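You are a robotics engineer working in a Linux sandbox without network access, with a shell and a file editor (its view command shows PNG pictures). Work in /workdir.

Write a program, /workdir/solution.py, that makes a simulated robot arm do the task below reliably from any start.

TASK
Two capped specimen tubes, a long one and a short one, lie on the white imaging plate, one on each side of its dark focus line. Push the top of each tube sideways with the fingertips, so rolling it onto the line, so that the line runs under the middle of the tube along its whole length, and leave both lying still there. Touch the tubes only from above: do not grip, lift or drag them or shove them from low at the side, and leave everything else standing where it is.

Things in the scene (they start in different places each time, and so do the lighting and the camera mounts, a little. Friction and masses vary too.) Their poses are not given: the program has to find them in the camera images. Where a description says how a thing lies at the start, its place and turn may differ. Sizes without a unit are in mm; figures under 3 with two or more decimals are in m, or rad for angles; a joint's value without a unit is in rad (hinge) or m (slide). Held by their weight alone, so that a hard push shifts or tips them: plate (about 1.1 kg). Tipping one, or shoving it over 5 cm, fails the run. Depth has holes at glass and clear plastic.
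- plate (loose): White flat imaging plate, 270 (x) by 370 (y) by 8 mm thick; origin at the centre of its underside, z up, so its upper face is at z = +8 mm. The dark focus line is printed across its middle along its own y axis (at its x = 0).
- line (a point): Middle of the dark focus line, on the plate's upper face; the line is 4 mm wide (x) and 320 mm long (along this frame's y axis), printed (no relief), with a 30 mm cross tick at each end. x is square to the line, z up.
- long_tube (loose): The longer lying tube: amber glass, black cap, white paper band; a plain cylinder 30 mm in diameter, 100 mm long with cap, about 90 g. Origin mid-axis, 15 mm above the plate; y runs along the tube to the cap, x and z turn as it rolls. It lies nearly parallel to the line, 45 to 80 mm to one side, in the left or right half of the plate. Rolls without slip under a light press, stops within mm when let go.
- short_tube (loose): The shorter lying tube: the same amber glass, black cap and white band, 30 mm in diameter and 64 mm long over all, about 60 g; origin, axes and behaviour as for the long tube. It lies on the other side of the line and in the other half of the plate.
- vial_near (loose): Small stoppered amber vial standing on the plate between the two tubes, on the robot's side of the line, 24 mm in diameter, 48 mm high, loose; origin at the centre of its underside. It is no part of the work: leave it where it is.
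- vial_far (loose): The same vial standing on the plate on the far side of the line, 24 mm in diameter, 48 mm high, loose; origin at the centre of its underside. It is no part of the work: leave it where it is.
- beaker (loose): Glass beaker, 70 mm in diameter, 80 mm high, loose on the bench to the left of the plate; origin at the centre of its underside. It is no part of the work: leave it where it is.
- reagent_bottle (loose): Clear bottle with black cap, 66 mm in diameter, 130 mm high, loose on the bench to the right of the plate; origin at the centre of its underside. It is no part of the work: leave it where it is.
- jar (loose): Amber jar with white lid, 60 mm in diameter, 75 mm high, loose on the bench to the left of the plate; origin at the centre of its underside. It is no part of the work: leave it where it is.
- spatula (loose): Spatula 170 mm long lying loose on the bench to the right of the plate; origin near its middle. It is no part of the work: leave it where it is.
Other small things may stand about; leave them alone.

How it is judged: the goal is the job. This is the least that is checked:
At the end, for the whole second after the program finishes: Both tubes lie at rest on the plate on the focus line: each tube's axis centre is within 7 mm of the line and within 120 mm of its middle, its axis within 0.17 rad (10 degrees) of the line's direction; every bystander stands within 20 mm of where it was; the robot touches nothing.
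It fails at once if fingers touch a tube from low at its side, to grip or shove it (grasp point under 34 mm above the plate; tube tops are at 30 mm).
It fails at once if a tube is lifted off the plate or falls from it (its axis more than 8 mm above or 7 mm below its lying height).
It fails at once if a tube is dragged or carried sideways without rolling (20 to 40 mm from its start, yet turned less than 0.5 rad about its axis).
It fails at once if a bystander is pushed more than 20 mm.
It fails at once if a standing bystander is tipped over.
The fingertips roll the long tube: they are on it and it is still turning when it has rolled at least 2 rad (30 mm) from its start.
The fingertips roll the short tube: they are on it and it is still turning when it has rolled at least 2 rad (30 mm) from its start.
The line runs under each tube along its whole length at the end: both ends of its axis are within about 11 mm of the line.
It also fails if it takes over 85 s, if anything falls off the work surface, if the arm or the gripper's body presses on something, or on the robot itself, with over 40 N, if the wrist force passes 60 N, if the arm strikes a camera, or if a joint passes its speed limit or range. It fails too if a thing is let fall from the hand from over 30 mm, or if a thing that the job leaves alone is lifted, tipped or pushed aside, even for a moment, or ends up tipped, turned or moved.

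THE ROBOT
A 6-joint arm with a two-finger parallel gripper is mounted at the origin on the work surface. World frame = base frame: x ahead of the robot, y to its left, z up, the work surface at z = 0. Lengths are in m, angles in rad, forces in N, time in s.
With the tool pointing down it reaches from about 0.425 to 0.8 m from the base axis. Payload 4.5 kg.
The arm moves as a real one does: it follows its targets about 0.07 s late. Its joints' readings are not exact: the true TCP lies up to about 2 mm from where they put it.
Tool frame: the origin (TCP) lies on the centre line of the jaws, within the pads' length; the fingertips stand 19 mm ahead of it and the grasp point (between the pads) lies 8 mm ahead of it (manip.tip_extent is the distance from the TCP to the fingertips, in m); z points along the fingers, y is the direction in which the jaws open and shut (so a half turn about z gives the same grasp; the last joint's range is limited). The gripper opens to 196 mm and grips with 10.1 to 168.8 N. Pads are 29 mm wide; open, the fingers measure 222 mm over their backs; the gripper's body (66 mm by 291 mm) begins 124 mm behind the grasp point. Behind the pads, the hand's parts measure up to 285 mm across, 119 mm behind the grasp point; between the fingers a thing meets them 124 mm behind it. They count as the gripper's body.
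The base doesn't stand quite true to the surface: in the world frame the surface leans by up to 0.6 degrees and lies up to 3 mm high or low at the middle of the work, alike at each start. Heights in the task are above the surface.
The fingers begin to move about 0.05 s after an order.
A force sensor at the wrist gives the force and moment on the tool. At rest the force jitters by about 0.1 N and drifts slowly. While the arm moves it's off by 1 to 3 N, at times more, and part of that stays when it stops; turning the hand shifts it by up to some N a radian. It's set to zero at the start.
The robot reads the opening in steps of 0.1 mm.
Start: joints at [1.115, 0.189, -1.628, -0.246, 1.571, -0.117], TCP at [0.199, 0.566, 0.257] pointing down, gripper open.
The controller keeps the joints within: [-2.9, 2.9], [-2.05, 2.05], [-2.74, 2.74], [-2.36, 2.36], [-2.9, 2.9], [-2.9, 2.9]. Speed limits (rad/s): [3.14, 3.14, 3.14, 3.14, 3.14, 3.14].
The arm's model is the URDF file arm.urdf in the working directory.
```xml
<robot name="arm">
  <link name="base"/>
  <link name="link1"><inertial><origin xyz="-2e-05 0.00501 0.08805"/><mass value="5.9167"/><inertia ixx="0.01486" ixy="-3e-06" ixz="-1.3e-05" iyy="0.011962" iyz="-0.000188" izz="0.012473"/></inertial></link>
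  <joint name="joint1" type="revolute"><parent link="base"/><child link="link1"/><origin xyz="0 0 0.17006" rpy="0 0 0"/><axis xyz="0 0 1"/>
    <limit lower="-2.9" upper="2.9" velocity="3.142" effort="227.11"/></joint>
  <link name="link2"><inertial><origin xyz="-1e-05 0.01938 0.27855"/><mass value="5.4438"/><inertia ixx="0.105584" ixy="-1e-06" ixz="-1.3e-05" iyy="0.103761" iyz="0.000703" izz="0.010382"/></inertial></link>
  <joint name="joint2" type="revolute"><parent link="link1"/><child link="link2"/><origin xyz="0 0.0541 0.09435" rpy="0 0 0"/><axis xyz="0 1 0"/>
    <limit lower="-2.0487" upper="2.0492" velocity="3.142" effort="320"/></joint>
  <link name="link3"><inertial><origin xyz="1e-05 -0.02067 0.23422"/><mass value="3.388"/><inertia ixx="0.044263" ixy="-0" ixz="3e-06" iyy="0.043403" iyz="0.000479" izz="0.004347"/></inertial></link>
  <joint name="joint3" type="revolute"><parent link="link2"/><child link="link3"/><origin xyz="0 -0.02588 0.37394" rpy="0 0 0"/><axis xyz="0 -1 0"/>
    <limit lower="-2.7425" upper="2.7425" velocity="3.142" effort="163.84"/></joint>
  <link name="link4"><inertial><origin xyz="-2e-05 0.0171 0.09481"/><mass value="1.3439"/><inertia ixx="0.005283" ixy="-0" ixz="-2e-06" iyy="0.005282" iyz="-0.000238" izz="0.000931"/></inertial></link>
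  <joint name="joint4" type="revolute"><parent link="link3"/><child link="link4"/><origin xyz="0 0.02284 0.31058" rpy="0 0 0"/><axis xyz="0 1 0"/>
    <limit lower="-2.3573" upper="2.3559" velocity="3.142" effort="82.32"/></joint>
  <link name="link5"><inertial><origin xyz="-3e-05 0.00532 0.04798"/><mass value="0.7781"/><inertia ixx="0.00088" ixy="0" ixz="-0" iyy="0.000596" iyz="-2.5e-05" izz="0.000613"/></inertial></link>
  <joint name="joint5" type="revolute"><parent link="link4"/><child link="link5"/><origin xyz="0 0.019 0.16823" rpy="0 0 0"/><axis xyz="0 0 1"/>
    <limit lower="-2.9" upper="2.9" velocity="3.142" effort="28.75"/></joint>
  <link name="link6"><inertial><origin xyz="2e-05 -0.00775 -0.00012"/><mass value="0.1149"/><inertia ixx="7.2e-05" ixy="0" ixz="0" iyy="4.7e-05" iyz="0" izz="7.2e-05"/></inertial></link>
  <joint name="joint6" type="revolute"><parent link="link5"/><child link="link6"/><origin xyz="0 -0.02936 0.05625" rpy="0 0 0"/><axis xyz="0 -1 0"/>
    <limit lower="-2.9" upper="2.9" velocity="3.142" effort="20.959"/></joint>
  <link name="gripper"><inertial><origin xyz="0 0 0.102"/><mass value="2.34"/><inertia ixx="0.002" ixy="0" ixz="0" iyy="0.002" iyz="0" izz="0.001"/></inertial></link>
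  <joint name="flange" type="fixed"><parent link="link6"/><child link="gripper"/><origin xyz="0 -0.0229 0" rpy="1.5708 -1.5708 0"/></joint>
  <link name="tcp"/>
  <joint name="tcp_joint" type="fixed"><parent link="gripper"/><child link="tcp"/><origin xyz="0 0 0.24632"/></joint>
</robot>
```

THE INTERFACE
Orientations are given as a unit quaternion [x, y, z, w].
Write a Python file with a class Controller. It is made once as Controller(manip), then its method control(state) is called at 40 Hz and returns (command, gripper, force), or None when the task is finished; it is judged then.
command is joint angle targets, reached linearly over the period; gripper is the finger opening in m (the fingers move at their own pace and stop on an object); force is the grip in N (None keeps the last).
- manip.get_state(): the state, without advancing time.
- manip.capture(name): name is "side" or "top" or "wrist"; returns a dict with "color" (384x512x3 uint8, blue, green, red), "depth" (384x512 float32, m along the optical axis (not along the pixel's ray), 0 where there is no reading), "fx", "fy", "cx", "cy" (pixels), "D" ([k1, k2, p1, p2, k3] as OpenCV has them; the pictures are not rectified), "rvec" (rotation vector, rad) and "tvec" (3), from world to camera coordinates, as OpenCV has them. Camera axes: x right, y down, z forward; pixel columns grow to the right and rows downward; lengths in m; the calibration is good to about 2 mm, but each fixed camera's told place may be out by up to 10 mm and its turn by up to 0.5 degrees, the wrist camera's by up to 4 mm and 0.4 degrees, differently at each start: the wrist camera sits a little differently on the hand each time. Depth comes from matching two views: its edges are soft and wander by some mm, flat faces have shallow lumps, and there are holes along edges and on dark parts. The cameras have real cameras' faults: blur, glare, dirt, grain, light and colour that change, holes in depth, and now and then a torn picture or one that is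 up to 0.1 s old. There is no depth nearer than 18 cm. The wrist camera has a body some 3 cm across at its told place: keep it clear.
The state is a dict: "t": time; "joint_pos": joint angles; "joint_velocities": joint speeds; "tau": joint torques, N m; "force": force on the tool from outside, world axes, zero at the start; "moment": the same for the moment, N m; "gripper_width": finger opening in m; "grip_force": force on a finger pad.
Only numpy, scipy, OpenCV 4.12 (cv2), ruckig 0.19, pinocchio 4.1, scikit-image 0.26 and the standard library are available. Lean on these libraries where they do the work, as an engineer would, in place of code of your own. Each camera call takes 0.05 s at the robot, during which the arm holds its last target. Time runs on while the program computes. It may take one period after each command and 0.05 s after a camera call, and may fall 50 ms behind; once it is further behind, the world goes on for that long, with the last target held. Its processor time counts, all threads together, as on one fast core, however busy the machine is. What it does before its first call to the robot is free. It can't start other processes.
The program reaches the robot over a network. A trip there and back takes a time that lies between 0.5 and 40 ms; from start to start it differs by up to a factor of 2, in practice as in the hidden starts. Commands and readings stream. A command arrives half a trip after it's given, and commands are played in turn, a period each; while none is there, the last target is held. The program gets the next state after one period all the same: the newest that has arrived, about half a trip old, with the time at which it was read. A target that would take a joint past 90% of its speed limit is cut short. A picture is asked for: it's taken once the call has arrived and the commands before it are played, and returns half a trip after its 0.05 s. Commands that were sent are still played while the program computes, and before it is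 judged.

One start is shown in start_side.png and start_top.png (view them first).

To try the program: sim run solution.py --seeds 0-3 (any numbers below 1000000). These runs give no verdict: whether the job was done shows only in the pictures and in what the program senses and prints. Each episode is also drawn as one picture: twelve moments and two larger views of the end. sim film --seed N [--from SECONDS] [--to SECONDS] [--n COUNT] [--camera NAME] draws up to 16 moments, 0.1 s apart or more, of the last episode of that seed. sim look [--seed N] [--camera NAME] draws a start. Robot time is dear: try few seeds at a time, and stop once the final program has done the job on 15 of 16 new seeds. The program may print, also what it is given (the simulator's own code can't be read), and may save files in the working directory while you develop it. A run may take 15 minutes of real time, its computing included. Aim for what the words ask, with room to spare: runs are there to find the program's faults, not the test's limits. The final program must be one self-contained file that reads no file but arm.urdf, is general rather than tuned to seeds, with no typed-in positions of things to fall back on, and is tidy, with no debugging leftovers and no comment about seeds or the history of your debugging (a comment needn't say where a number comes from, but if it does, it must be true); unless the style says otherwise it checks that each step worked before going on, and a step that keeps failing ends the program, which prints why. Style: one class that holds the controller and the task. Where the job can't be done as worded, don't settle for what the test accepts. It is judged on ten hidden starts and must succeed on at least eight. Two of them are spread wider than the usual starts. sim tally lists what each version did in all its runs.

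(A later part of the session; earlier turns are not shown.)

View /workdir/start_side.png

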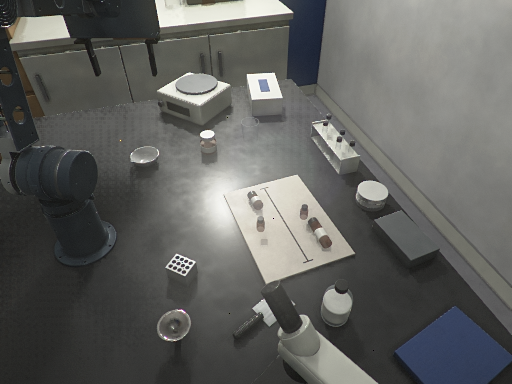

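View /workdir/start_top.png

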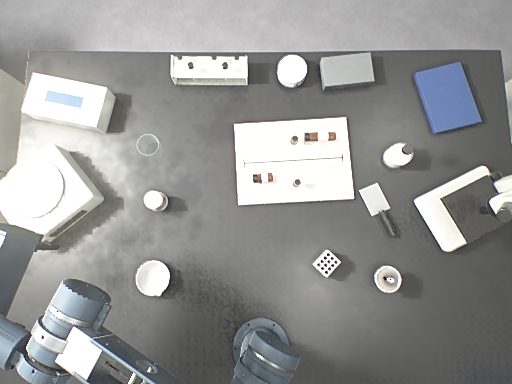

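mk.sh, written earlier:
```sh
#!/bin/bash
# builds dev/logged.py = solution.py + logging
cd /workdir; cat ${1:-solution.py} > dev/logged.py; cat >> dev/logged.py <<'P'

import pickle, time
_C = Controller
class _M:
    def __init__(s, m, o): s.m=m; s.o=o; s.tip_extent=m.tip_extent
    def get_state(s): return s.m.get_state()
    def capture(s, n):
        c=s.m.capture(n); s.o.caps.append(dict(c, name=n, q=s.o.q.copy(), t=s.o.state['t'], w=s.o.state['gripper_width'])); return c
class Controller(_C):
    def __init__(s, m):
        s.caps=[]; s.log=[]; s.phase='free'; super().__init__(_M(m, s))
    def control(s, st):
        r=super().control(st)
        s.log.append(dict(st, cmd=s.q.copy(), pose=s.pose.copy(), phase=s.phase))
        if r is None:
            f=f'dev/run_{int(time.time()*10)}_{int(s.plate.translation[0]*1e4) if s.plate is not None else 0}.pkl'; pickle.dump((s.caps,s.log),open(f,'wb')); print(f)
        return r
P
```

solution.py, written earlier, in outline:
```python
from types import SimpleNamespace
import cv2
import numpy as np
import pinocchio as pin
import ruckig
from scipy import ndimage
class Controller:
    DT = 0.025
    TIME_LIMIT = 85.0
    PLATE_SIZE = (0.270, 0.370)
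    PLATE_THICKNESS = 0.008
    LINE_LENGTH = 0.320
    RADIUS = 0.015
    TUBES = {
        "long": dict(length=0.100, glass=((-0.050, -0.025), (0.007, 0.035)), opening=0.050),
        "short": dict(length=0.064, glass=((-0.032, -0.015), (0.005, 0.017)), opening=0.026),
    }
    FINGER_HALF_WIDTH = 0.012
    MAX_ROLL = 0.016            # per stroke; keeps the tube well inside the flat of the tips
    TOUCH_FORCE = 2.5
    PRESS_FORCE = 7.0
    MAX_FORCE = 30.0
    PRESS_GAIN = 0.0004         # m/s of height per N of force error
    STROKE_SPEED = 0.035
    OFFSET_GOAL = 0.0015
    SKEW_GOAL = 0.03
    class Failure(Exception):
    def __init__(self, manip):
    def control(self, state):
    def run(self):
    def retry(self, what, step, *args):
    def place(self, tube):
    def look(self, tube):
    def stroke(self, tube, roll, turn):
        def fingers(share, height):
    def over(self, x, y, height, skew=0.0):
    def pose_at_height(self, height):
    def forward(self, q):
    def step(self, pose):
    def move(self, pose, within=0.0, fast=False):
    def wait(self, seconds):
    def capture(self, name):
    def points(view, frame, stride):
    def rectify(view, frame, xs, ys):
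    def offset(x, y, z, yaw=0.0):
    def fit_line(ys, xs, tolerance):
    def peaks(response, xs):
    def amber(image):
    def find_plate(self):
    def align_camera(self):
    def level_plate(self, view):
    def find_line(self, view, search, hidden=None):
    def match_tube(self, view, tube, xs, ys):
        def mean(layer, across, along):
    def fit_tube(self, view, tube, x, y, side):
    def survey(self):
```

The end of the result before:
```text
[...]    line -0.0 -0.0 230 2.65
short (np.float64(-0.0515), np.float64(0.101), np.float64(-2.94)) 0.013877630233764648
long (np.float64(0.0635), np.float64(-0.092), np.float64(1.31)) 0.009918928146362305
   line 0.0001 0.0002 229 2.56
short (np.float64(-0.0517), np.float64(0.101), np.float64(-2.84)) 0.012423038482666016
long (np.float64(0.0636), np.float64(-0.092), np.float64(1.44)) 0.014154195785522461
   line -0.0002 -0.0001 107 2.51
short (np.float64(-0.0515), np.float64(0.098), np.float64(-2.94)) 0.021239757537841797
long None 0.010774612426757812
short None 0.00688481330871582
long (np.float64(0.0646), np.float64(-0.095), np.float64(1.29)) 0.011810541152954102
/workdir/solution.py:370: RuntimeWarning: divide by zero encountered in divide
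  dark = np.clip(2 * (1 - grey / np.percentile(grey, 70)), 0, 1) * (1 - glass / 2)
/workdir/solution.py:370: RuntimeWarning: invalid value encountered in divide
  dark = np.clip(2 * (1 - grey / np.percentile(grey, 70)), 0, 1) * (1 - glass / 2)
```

```bash
cd /workdir; dev/mk.sh; sim run dev/logged.py --seeds 0
```

```text
seed 0: ran (47.25 s, 0.08 s of it while the program computed)
  peaks (forces smoothed over 0.04 s; joint_speed as a share of its limit): {'wrist_N': 9.14, 'joint_speed': 0.32}
  printed:
    finger [ 0.01128416  0.00067895 -0.01786849]
    plane [-0.00310111 -0.0164569   0.99985977] [ 0.5930424  -0.06936072  0.01344234]
    [[[1.334, -0.051, 0.149, 1.0], [1.339, 0.065, -0.146, 1.0]], [[2.624, 0.064, -0.09, 1.0], [2.434, -0.051, 0.102, 1.0]]]
       line -0.0 0.0 158 2.61
      4.0 s  short tube: -51.4 mm from the line, +99.0 mm along it, skew -2.6 deg
       line -0.0004 0.0 162 2.67
     10.7 s  short tube: -40.3 mm from the line, +99.4 mm along it, skew -1.1 deg
       line 0.0002 0.0001 163 2.69
     15.0 s  short tube: -29.1 mm from the line, +99.1 mm along it, skew -0.3 deg
       line 0.0002 0.0001 164 2.61
     19.6 s  short tube: -16.6 mm from the line, +99.1 mm along it, skew -0.9 deg
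       line 0.0001 0.0001 165 2.61
     23.5 s  short tube: -10.6 mm from the line, +98.9 mm along it, skew -0.1 deg
       line 0.0001 0.0001 167 2.65
     27.6 s  short tube: -2.3 mm from the line, +98.9 mm along it, skew -0.2 deg
       line -0.0 -0.0 167 2.64
     31.3 s  short tube: -2.1 mm from the line, +98.9 mm along it, skew -0.2 deg
       line -0.0001 0.0 167 2.63
     34.9 s  short tube: -2.2 mm from the line, +98.9 mm along it, skew -0.0 deg
       line 0.0004 0.0 167 2.63
     38.6 s  short tube: -2.2 mm from the line, +98.9 mm along it, skew +0.1 deg
       line -0.0004 -0.0 167 2.61
     42.3 s  short tube: -2.0 mm from the line, +97.9 mm along it, skew -0.0 deg
    Stopped at 45.2 s: the short tube does not settle on the line
    dev/run_17992175007_5859.pkl
seed 0 drawn, picture: /workdir/pics/film_3_0.png
1 run
```

```bash
cd /workdir; cat > dev/tr.py <<'E'
import sys,pickle,glob,numpy as np; sys.path.insert(0,'.')
from solution import Controller
class M: tip_extent=.019
c=Controller(M())
caps,log=pickle.load(open(sorted(glob.glob('dev/run_*'))[int(sys.argv[4]) if len(sys.argv)>4 else -1],'rb'))
a,b,k=float(sys.argv[1]),float(sys.argv[2]),int(sys.argv[3])
np.set_printoptions(suppress=True,linewidth=200,precision=2,floatmode='fixed',sign=' ')
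for l in [l for l in log if a<=l['t']<=b][::k]:
    p=c.forward(l['joint_pos']).act(np.array([0,0,.019]))
    print(f"{l['t']:.2f} {l['phase']:5s}",l['pose'][:3]*1e3,(p-l['pose'][:3])*1e3,l['force'],np.round(l['moment']*1000).astype(int))
E
python3 dev/tr.py 4.5 10 2; python3 dev/tr.py 28 31 2
```

```text
4.50 free  [ 557.78   43.71   58.92] [-9.31  3.80  4.69] [ 2.88 -3.18 -0.73] [-110 -167  -34]
4.55 free  [ 558.27   43.45   56.02] [-4.96  2.42  6.01] [ 4.72 -2.13 -0.84] [-119 -266  -41]
4.60 free  [ 558.29   43.28   53.25] [-1.75  1.22  6.93] [ 4.33 -3.40  0.47] [-181 -280  -38]
4.65 free  [ 558.30   43.11   51.59] [-0.22  0.62  6.16] [ 3.31 -3.78 -0.13] [-168 -177  -40]
4.70 free  [ 558.30   42.96   51.19] [ 0.47  0.43  3.99] [ 2.41 -4.00  0.16] [-108 -164  -31]
4.75 free  [ 558.31   42.96   51.19] [ 0.49  0.24  1.70] [ 2.04 -4.13 -0.54] [-113 -112  -45]
4.80 free  [ 558.31   42.96   51.19] [ 0.20  0.10  0.31] [ 1.72 -3.51 -1.64] [-107  -64  -35]
4.85 free  [ 558.31   42.96   51.19] [ 0.11  0.04 -0.05] [ 2.02 -3.58 -0.77] [-109  -72  -31]
4.90 free  [ 558.31   42.96   51.19] [ 0.21  0.02  0.01] [ 2.24 -3.24 -0.15] [-102  -87  -36]
4.95 free  [ 558.31   42.96   51.19] [ 0.24  0.02  0.04] [ 2.14 -3.04 -0.26] [-107  -77  -28]
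5.00 touch [ 558.31   42.96   51.09] [ 0.20  0.02  0.11] [ 2.04 -3.22 -0.17] [-110  -77  -22]
5.05 touch [ 558.31   42.96   50.89] [ 0.14  0.02  0.26] [ 1.92 -3.25 -0.19] [-108  -89  -34]
5.10 touch [ 558.31   42.96   50.69] [ 0.09  0.02  0.42] [ 1.93 -3.23 -0.45] [-114  -81  -32]
5.15 touch [ 558.31   42.97   50.49] [ 0.12  0.01  0.64] [ 1.60 -3.32 -0.44] [-101  -78  -36]
5.20 touch [ 558.31   42.97   50.29] [ 0.19  0.01  0.80] [ 1.85 -3.49 -0.21] [-103  -86  -30]
5.25 touch [ 558.31   42.97   50.09] [ 0.18  0.00  0.82] [ 1.90 -3.92  0.06] [-107  -87  -41]
5.30 touch [ 558.31   42.98   49.89] [ 0.14  0.00  0.78] [ 2.31 -3.31 -0.31] [-110 -101  -32]
5.35 touch [ 558.31   42.98   49.69] [ 0.10  0.00  0.73] [ 2.19 -3.01  0.24] [-99 -90 -33]
5.40 touch [ 558.31   42.98   49.49] [ 0.07 -0.00  0.68] [ 1.82 -2.89 -0.53] [-109  -90  -25]
5.45 touch [ 558.31   42.99   49.29] [ 0.05 -0.00  0.64] [ 1.95 -3.34  0.07] [-111  -91  -28]
5.50 touch [ 558.31   42.99   49.09] [ 0.04 -0.01  0.61] [ 1.79 -3.50 -0.28] [-99 -91 -33]
5.55 touch [ 558.31   42.99   48.89] [ 0.03 -0.01  0.59] [ 2.18 -3.33  0.32] [-110  -83  -34]
5.60 touch [ 558.31   43.00   48.69] [ 0.02 -0.01  0.57] [ 1.91 -3.46 -0.12] [-108  -89  -33]
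5.65 touch [ 558.31   43.00   48.49] [ 0.02 -0.01  0.56] [ 1.77 -3.20  0.08] [-109  -83  -38]
5.70 touch [ 558.31   43.00   48.29] [ 0.01 -0.02  0.55] [ 1.95 -3.39 -0.12] [-118  -86  -35]
5.75 touch [ 558.32   43.01   48.09] [ 0.01 -0.02  0.54] [ 2.29 -3.56 -0.09] [-100  -91  -38]
5.80 touch [ 558.32   43.01   47.89] [ 0.01 -0.03  0.53] [ 2.19 -3.27 -0.17] [-103  -91  -36]
5.85 touch [ 558.32   43.01   47.69] [ 0.01 -0.03  0.53] [ 2.23 -3.30 -0.27] [-102  -86  -30]
5.90 touch [ 558.32   43.02   47.49] [ 0.00 -0.03  0.52] [ 2.20 -3.54  0.08] [-105  -87  -45]
5.95 touch [ 558.32   43.02   47.29] [ 0.00 -0.04  0.52] [ 2.58 -3.39 -0.07] [-122  -87  -38]
6.00 touch [ 558.32   43.02   47.09] [ 0.00 -0.04  0.52] [ 2.64 -3.10  0.13] [-99 -91 -39]
6.05 touch [ 558.32   43.03   46.89] [ 0.00 -0.04  0.52] [ 2.13 -3.26 -0.05] [-104  -90  -43]
6.10 touch [ 558.32   43.03   46.69] [ 0.00 -0.04  0.52] [ 2.29 -2.77 -0.09] [-101  -91  -28]
6.15 touch [ 558.32   43.03   46.49] [ 0.00 -0.05  0.52] [ 2.27 -3.10 -0.25] [-93 -94 -33]
6.20 touch [ 558.32   43.04   46.29] [ 0.00 -0.05  0.52] [ 2.30 -3.11 -0.11] [-103  -98  -38]
6.25 touch [ 558.32   43.04   46.09] [ 0.00 -0.05  0.52] [ 2.05 -3.26 -0.25] [-104  -89  -31]
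6.30 touch [ 558.32   43.04   45.89] [ 0.00 -0.06  0.52] [ 2.05 -3.36 -0.30] [-101 -100  -29]
6.35 touch [ 558.32   43.05   45.69] [ 0.00 -0.06  0.52] [ 2.28 -3.05 -0.02] [-101 -105  -28]
6.40 touch [ 558.32   43.05   45.49] [ 0.00 -0.06  0.52] [ 2.29 -3.20 -0.39] [-113 -100  -45]
6.45 touch [ 558.32   43.05   45.29] [ 0.00 -0.07  0.52] [ 2.25 -3.01 -0.22] [-103  -93  -21]
6.50 touch [ 558.32   43.06   45.09] [ 0.00 -0.07  0.52] [ 2.06 -3.07 -0.17] [-109  -84  -29]
6.55 touch [ 558.33   43.06   44.89] [ 0.00 -0.07  0.52] [ 1.98 -3.42 -0.16] [-102  -93  -36]
6.60 touch [ 558.33   43.06   44.69] [ 0.00 -0.08  0.52] [ 2.14 -3.31 -0.10] [-101  -90  -40]
6.65 touch [ 558.33   43.07   44.49] [ 0.00 -0.08  0.52] [ 2.34 -3.19 -0.23] [-100  -90  -34]
6.70 touch [ 558.33   43.07   44.29] [ 0.01 -0.08  0.52] [ 2.52 -2.96  0.07] [-93 -99 -38]
6.75 touch [ 558.33   43.07   44.09] [ 0.00 -0.09  0.52] [ 2.29 -2.92  0.11] [-96 -93 -27]
6.80 touch [ 558.33   43.08   43.89] [ 0.00 -0.09  0.52] [ 1.92 -2.99 -0.08] [-89 -88 -31]
6.85 touch [ 558.33   43.08   43.69] [ 0.00 -0.09  0.52] [ 2.36 -3.04  0.05] [-101  -86  -32]
6.90 touch [ 558.33   43.08   43.49] [ 0.01 -0.10  0.52] [ 1.75 -3.03  0.40] [-99 -85 -29]
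6.95 touch [ 558.33   43.09   43.29] [ 0.01 -0.10  0.52] [ 1.84 -2.84  0.17] [-87 -79 -33]
7.00 touch [ 558.33   43.09   43.09] [ 0.01 -0.10  0.52] [ 1.91 -2.71 -0.06] [-93 -79 -30]
7.05 touch [ 558.33   43.09   42.89] [ 0.01 -0.11  0.52] [ 1.99 -3.29  0.01] [-107  -88  -41]
7.10 touch [ 558.33   43.10   42.69] [ 0.00 -0.11  0.52] [ 1.94 -2.73  0.05] [-92 -76 -27]
7.15 touch [ 558.33   43.10   42.49] [ 0.01 -0.11  0.52] [ 1.93 -2.79  0.11] [-95 -84 -35]
7.20 touch [ 558.33   43.10   42.29] [ 0.01 -0.12  0.52] [ 1.92 -2.73 -0.12] [-90 -86 -42]
7.25 touch [ 558.33   43.11   42.09] [ 0.01 -0.12  0.52] [ 1.96 -2.82 -0.48] [-100  -88  -33]
7.30 touch [ 558.33   43.11   41.89] [ 0.01 -0.12  0.52] [ 2.15 -2.98 -0.25] [-117  -88  -38]
7.35 touch [ 558.34   43.11   41.69] [ 0.01 -0.13  0.52] [ 2.40 -2.93  0.12] [-92 -80 -33]
7.40 touch [ 558.34   43.11   41.49] [ 0.01 -0.13  0.52] [ 2.13 -3.10  0.10] [-104  -99  -33]
7.45 touch [ 558.34   43.12   41.29] [ 0.01 -0.14  0.52] [ 2.24 -3.09 -0.18] [-114  -95  -34]
7.50 touch [ 558.34   43.12   41.09] [ 0.01 -0.14  0.52] [ 2.32 -3.27 -0.12] [-101  -99  -32]
7.55 touch [ 558.34   43.12   40.89] [ 0.01 -0.14  0.52] [ 2.51 -2.99 -0.11] [-109 -104  -35]
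7.60 touch [ 558.34   43.13   40.69] [ 0.10 -0.15  0.60] [ 2.33 -3.11  1.17] [ -97 -104  -35]
7.65 touch [ 558.34   43.13   40.49] [ 0.28 -0.17  0.77] [ 2.15 -3.67  2.08] [-196  -81  -37]
7.70 roll  [ 558.34   43.13   40.41] [ 0.43 -0.18  0.80] [ 2.18 -3.66  3.19] [-247  -86  -41]
7.75 roll  [ 558.34   43.13   40.36] [ 0.59 -0.19  0.81] [ 1.95 -3.68  4.43] [-270  -82  -44]
7.80 roll  [ 558.34   43.13   40.33] [ 0.70 -0.20  0.81] [ 2.38 -3.65  5.34] [-282  -78  -42]
7.85 roll  [ 558.34   43.13   40.30] [ 0.76 -0.20  0.82] [ 2.18 -3.99  5.71] [-322  -71  -44]
7.90 roll  [ 558.34   43.13   40.28] [ 0.81 -0.20  0.84] [ 2.12 -3.74  5.80] [-287  -90  -41]
7.95 roll  [ 558.34   43.14   40.27] [ 0.83 -0.21  0.85] [ 2.25 -3.83  5.89] [-297  -81  -48]
8.00 roll  [ 558.34   43.14   40.25] [ 0.85 -0.21  0.87] [ 2.10 -3.89  6.00] [-309  -76  -53]
8.05 roll  [ 558.34   43.14   40.23] [ 0.87 -0.21  0.88] [ 2.25 -3.77  5.88] [-308  -71  -47]
8.10 roll  [ 558.34   43.14   40.22] [ 0.88 -0.21  0.89] [ 2.37 -3.75  6.27] [-317  -82  -42]
8.15 roll  [ 558.34   43.14   40.21] [ 0.89 -0.21  0.90] [ 2.14 -3.89  6.28] [-333  -71  -47]
8.20 roll  [ 558.38   43.12   40.20] [ 0.87 -0.20  0.91] [ 2.20 -4.09  6.24] [-322  -74  -40]
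8.25 roll  [ 558.68   43.02   40.19] [ 0.58 -0.09  0.92] [ 2.11 -4.20  6.54] [-336  -69  -44]
8.30 roll  [ 559.25   42.82   40.19] [ 0.02  0.11  0.91] [ 2.31 -4.12  6.74] [-338  -80  -49]
8.35 roll  [ 560.06   42.53   40.23] [-0.78  0.39  0.81] [ 1.34 -4.42  9.76] [-301  -49  -49]
8.40 roll  [ 561.08   42.17   40.27] [-1.44  0.74  0.78] [ 1.48 -4.27  8.86] [-315  -30  -51]
8.45 roll  [ 562.29   41.75   40.29] [-1.96  1.12  0.80] [ 1.14 -3.84  7.69] [-271  -47  -56]
8.50 roll  [ 563.65   41.28   40.30] [-2.49  1.40  0.78] [ 1.74 -3.95  7.53] [-307  -41  -48]
8.55 roll  [ 565.14   40.77   40.31] [-2.92  1.60  0.78] [ 1.62 -4.27  7.20] [-285  -33  -57]
8.60 roll  [ 566.72   40.23   40.30] [-3.26  1.73  0.79] [ 1.72 -4.81  6.91] [-340  -28  -47]
8.65 roll  [ 568.37   39.68   40.30] [-3.52  1.82  0.80] [ 1.37 -5.65  6.71] [-300  -34  -49]
8.70 roll  [ 570.06   39.11   40.31] [-3.68  1.88  0.79] [ 1.45 -4.68  7.71] [-254  -36  -43]
8.75 roll  [ 571.76   38.56   40.32] [-3.77  1.90  0.78] [ 2.44 -3.80  7.56] [-271  -36  -42]
8.80 roll  [ 573.44   38.01   40.33] [-3.78  1.89  0.78] [ 2.18 -3.90  7.04] [-237  -45  -44]
8.85 roll  [ 575.07   37.48   40.32] [-3.72  1.86  0.80] [ 1.06 -3.42  6.72] [-182  -57  -38]
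8.90 roll  [ 576.62   36.99   40.31] [-3.58  1.81  0.81] [ 1.67 -4.43  7.00] [-202  -38  -44]
8.95 roll  [ 578.07   36.54   40.32] [-3.36  1.73  0.80] [ 0.29 -4.76  7.06] [-216  -32  -43]
9.00 roll  [ 579.37   36.13   40.35] [-3.05  1.63  0.78] [ 1.57 -4.61  8.11] [-160  -52  -43]
9.05 roll  [ 580.50   35.78   40.37] [-2.67  1.51  0.77] [ 1.05 -4.52  7.43] [-127  -54  -43]
9.10 roll  [ 581.43   35.49   40.38] [-2.22  1.37  0.77] [ 1.38 -3.88  7.13] [-121  -65  -38]
9.15 roll  [ 582.13   35.28   40.39] [-1.70  1.20  0.76] [ 2.33 -3.68  7.38] [-110  -61  -35]
9.20 roll  [ 582.58   35.14   40.40] [-1.10  1.01  0.75] [ 2.18 -4.28  7.04] [-137  -67  -37]
9.25 roll  [ 582.73   35.09   40.40] [-0.41  0.80  0.75] [ 2.05 -3.64  7.41] [-99 -73 -43]
9.30 roll  [ 582.73   35.09   40.42] [ 0.19  0.62  0.74] [ 2.10 -3.89  7.17] [-125  -71  -34]
9.35 roll  [ 582.73   35.09   40.43] [ 0.52  0.52  0.74] [ 2.58 -3.44  7.14] [ -58 -103  -43]
9.40 roll  [ 582.73   35.09   40.44] [ 0.62  0.49  0.73] [ 2.20 -3.43  7.20] [-67 -69 -35]
9.45 roll  [ 582.73   35.09   40.44] [ 0.63  0.49  0.72] [ 2.09 -3.36  7.01] [-77 -58 -36]
9.50 roll  [ 582.73   35.09   40.45] [ 0.63  0.49  0.71] [ 1.96 -3.42  7.02] [-72 -79 -38]
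9.55 lift  [ 582.73   35.09   40.75] [ 0.63  0.49  0.42] [ 2.07 -3.35  7.25] [-68 -67 -41]
9.60 lift  [ 582.73   35.08   41.05] [ 0.63  0.50  0.11] [ 2.21 -3.45  7.39] [-62 -79 -46]
9.65 lift  [ 582.73   35.08   41.35] [ 0.60  0.51 -0.20] [ 2.20 -3.59  8.02] [-29 -86 -48]
9.70 lift  [ 582.73   35.07   41.65] [ 0.57  0.52 -0.52] [ 2.17 -3.31  8.62] [  25 -102  -47]
9.75 lift  [ 582.72   35.05   41.82] [ 0.51  0.55 -0.67] [ 2.26 -3.39  7.97] [  59 -147  -52]
9.80 lift  [ 582.72   35.01   42.98] [ 0.34  0.63 -1.81] [ 2.26 -2.92  7.01] [  83 -132  -42]
9.85 lift  [ 582.71   34.98   45.77] [ 0.17  0.70 -4.58] [ 2.63 -2.89  6.35] [  92 -166  -51]
9.90 free  [ 582.68   34.97   49.47] [-0.28  0.75 -8.11] [ 2.19 -2.76  0.62] [ -41 -175  -39]
9.95 free  [ 582.14   35.46   53.09] [ -0.74   0.24 -10.83] [ 1.47 -2.91 -2.30] [-112  -50  -26]
10.00 free  [ 580.09   36.70   55.77] [  0.96  -1.07 -10.72] [ 1.69 -2.41 -2.22] [-130  -60  -30]
28.02 free  [ 604.45   29.57   54.75] [-15.57   3.56   8.72] [ 2.27 -2.68  0.39] [-97  -2 -28]
28.07 free  [ 608.46   28.47   51.72] [-13.92   3.50   8.38] [ 2.21 -3.10  1.02] [-100 -105  -33]
28.12 free  [ 610.33   27.84   48.86] [-10.04   2.98   7.86] [ 2.66 -2.74  0.02] [ -88 -180  -32]
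28.17 free  [ 610.79   27.62   45.70] [-5.62  2.06  7.75] [ 4.86 -2.05 -0.90] [-101 -277  -29]
28.22 free  [ 610.81   27.42   43.02] [-2.40  1.30  7.42] [ 2.91 -2.71 -0.20] [-152 -272  -30]
28.27 free  [ 610.81   27.21   41.72] [-0.83  0.94  5.74] [ 1.99 -3.16 -0.48] [-132 -209  -29]
28.32 free  [ 610.82   27.07   41.50] [-0.10  0.73  3.25] [ 2.27 -2.62 -0.45] [-109 -155  -38]
28.37 free  [ 610.82   27.07   41.50] [ 0.11  0.46  1.25] [ 2.20 -2.76 -0.55] [-110 -128  -42]
28.42 free  [ 610.82   27.07   41.50] [ 0.02  0.25  0.24] [ 1.63 -3.14 -0.36] [-104  -85  -37]
28.47 free  [ 610.82   27.07   41.50] [ 0.07  0.14  0.09] [ 2.28 -3.12 -0.38] [-100  -93  -28]
28.52 free  [ 610.82   27.07   41.50] [ 0.19  0.09  0.18] [ 2.29 -3.37  0.03] [-103 -101  -29]
28.57 free  [ 610.82   27.07   41.50] [ 0.21  0.06  0.19] [ 2.48 -3.21 -0.02] [-105  -96  -38]
28.62 touch [ 610.82   27.07   41.40] [ 0.21  0.04  0.29] [ 2.51 -3.01 -0.00] [-101 -116  -28]
28.67 touch [ 610.82   27.08   41.20] [ 0.16  0.02  0.46] [ 2.66 -3.01 -0.15] [ -92 -101  -39]
28.72 touch [ 610.82   27.08   41.00] [ 0.13  0.00  0.63] [ 2.57 -2.89  0.02] [-101 -100  -38]
28.77 touch [ 610.82   27.08   40.80] [ 0.17 -0.02  0.80] [ 2.38 -3.11  0.18] [ -93 -111  -36]
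28.82 touch [ 610.82   27.09   40.60] [ 0.18 -0.03  0.83] [ 2.41 -3.20 -0.14] [-85 -97 -31]
28.87 touch [ 610.82   27.09   40.40] [ 0.27 -0.04  0.92] [ 2.11 -2.68  1.98] [ -30 -101  -29]
28.92 roll  [ 610.82   27.09   40.25] [ 0.46 -0.06  1.03] [ 2.09 -3.39  2.71] [-128  -90  -40]
28.97 roll  [ 610.82   27.09   40.20] [ 0.61 -0.08  1.03] [ 2.42 -3.33  4.60] [-186  -77  -32]
29.02 roll  [ 610.82   27.09   40.17] [ 0.76 -0.11  1.02] [ 2.37 -3.41  5.94] [-161  -94  -40]
29.07 roll  [ 610.82   27.09   40.15] [ 0.84 -0.14  1.02] [ 2.09 -3.75  6.29] [-130  -94  -33]
29.12 roll  [ 610.82   27.09   40.14] [ 0.89 -0.15  1.03] [ 2.29 -3.61  6.16] [-131  -94  -32]
29.17 roll  [ 610.82   27.09   40.12] [ 0.92 -0.16  1.05] [ 2.09 -3.79  6.14] [-134  -90  -33]
29.22 roll  [ 610.82   27.10   40.10] [ 0.93 -0.16  1.07] [ 2.17 -3.73  5.93] [-145 -100  -36]
29.27 roll  [ 610.82   27.10   40.09] [ 0.94 -0.16  1.08] [ 2.12 -3.66  6.33] [-146  -88  -43]
29.32 roll  [ 610.82   27.10   40.08] [ 0.96 -0.16  1.09] [ 2.02 -3.65  6.50] [-145  -91  -37]
29.37 roll  [ 610.82   27.10   40.07] [ 0.97 -0.17  1.10] [ 2.04 -3.70  6.52] [-150  -80  -38]
29.42 roll  [ 610.82   27.10   40.05] [ 0.98 -0.17  1.11] [ 2.17 -3.71  6.56] [-145  -89  -39]
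29.47 roll  [ 610.96   27.06   40.04] [ 0.86 -0.13  1.12] [ 1.99 -3.55  6.70] [-152  -89  -36]
29.52 roll  [ 611.32   26.95   40.04] [ 0.51 -0.02  1.12] [ 1.92 -3.46  6.64] [-160  -83  -29]
29.57 roll  [ 611.85   26.79   40.04] [-0.01  0.12  1.09] [ 1.90 -3.65  7.92] [ -85 -104  -42]
29.62 roll  [ 612.48   26.60   40.09] [-0.54  0.28  1.01] [ 1.31 -2.80  8.95] [  -6 -101  -26]
29.67 roll  [ 613.16   26.39   40.09] [-0.77  0.36  1.03] [ 1.89 -3.56  7.11] [-112  -77  -28]
29.72 roll  [ 613.82   26.19   40.09] [-0.85  0.38  1.04] [ 2.00 -3.54  7.00] [-106  -84  -32]
29.77 roll  [ 614.41   26.02   40.10] [-0.81  0.36  1.03] [ 1.87 -2.99  7.67] [-93 -90 -40]
29.82 roll  [ 614.86   25.88   40.11] [-0.60  0.29  1.02] [ 1.88 -2.44  7.68] [-89 -85 -35]
29.87 roll  [ 615.12   25.81   40.12] [-0.22  0.17  1.02] [ 1.92 -3.29  7.48] [-87 -97 -31]
29.92 roll  [ 615.15   25.80   40.13] [ 0.27  0.02  1.01] [ 2.11 -2.83  7.25] [ -89 -104  -27]
29.97 roll  [ 615.15   25.80   40.14] [ 0.64 -0.09  1.01] [ 2.28 -2.90  7.51] [ -83 -113  -27]
30.02 roll  [ 615.15   25.80   40.14] [ 0.81 -0.15  1.00] [ 1.96 -3.23  7.43] [-77 -95 -36]
30.07 roll  [ 615.15   25.80   40.16] [ 0.85 -0.15  0.99] [ 2.00 -3.42  7.55] [-78 -92 -35]
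30.12 roll  [ 615.15   25.80   40.17] [ 0.85 -0.15  0.98] [ 2.03 -3.34  7.52] [-83 -95 -35]
30.17 lift  [ 615.15   25.79   40.32] [ 0.85 -0.15  0.82] [ 2.16 -3.43  7.52] [ -91 -109  -40]
30.22 lift  [ 615.15   25.79   40.62] [ 0.85 -0.15  0.52] [ 2.01 -3.52  7.80] [-80 -99 -36]
30.27 lift  [ 615.15   25.78   40.92] [ 0.83 -0.14  0.21] [ 2.16 -3.20  8.00] [ -52 -115  -41]
30.32 lift  [ 615.15   25.78   41.22] [ 0.80 -0.13 -0.10] [ 2.03 -3.22  8.61] [  -6 -128  -31]
30.37 lift  [ 615.15   25.77   41.39] [ 0.77 -0.11 -0.28] [ 2.15 -3.07  9.17] [  18 -155  -41]
30.42 lift  [ 615.14   25.73   41.94] [ 0.69 -0.07 -0.80] [ 2.60 -3.03  8.11] [  70 -173  -38]
30.47 lift  [ 615.13   25.70   43.92] [ 0.53 -0.02 -2.77] [ 2.62 -2.51  7.43] [ 164 -201  -34]
30.52 lift  [ 615.13   25.67   47.30] [ 0.31  0.05 -6.07] [ 2.92 -2.59  5.09] [ 191 -248  -39]
30.57 free  [ 614.96   25.80   51.08] [-0.36 -0.04 -9.54] [ 2.27 -3.98 -1.04] [-123 -122  -38]
30.62 free  [ 613.78   26.71   54.30] [ -0.15  -0.93 -11.17] [ 1.12 -3.52 -2.48] [-104  -38  -31]
30.67 free  [ 610.64   27.94   56.71] [  2.93  -2.16 -10.10] [ 1.60 -3.33 -0.39] [ -97 -110  -34]
30.72 free  [ 605.39   29.17   59.01] [ 8.19 -3.31 -8.19] [ 1.91 -3.32 -0.21] [-182 -237  -26]
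30.77 free  [ 598.96   30.40   61.31] [13.64 -3.86 -6.52] [ 3.35 -2.36  0.88] [-147 -355  -29]
30.82 free  [ 592.36   31.63   63.61] [16.82 -3.98 -5.71] [ 4.36 -3.65  1.21] [-117 -323  -28]
30.87 free  [ 586.58   32.86   65.91] [16.71 -3.89 -5.79] [ 2.21 -2.81  0.41] [-107 -184  -29]
30.92 free  [ 582.61   34.08   68.16] [13.84 -3.80 -6.06] [ 2.10 -3.77 -0.65] [-100  -50  -35]
30.97 free  [ 580.85   35.21   69.72] [ 9.25 -3.63 -5.42] [ 0.43 -3.26  0.45] [-104   48  -33]
```

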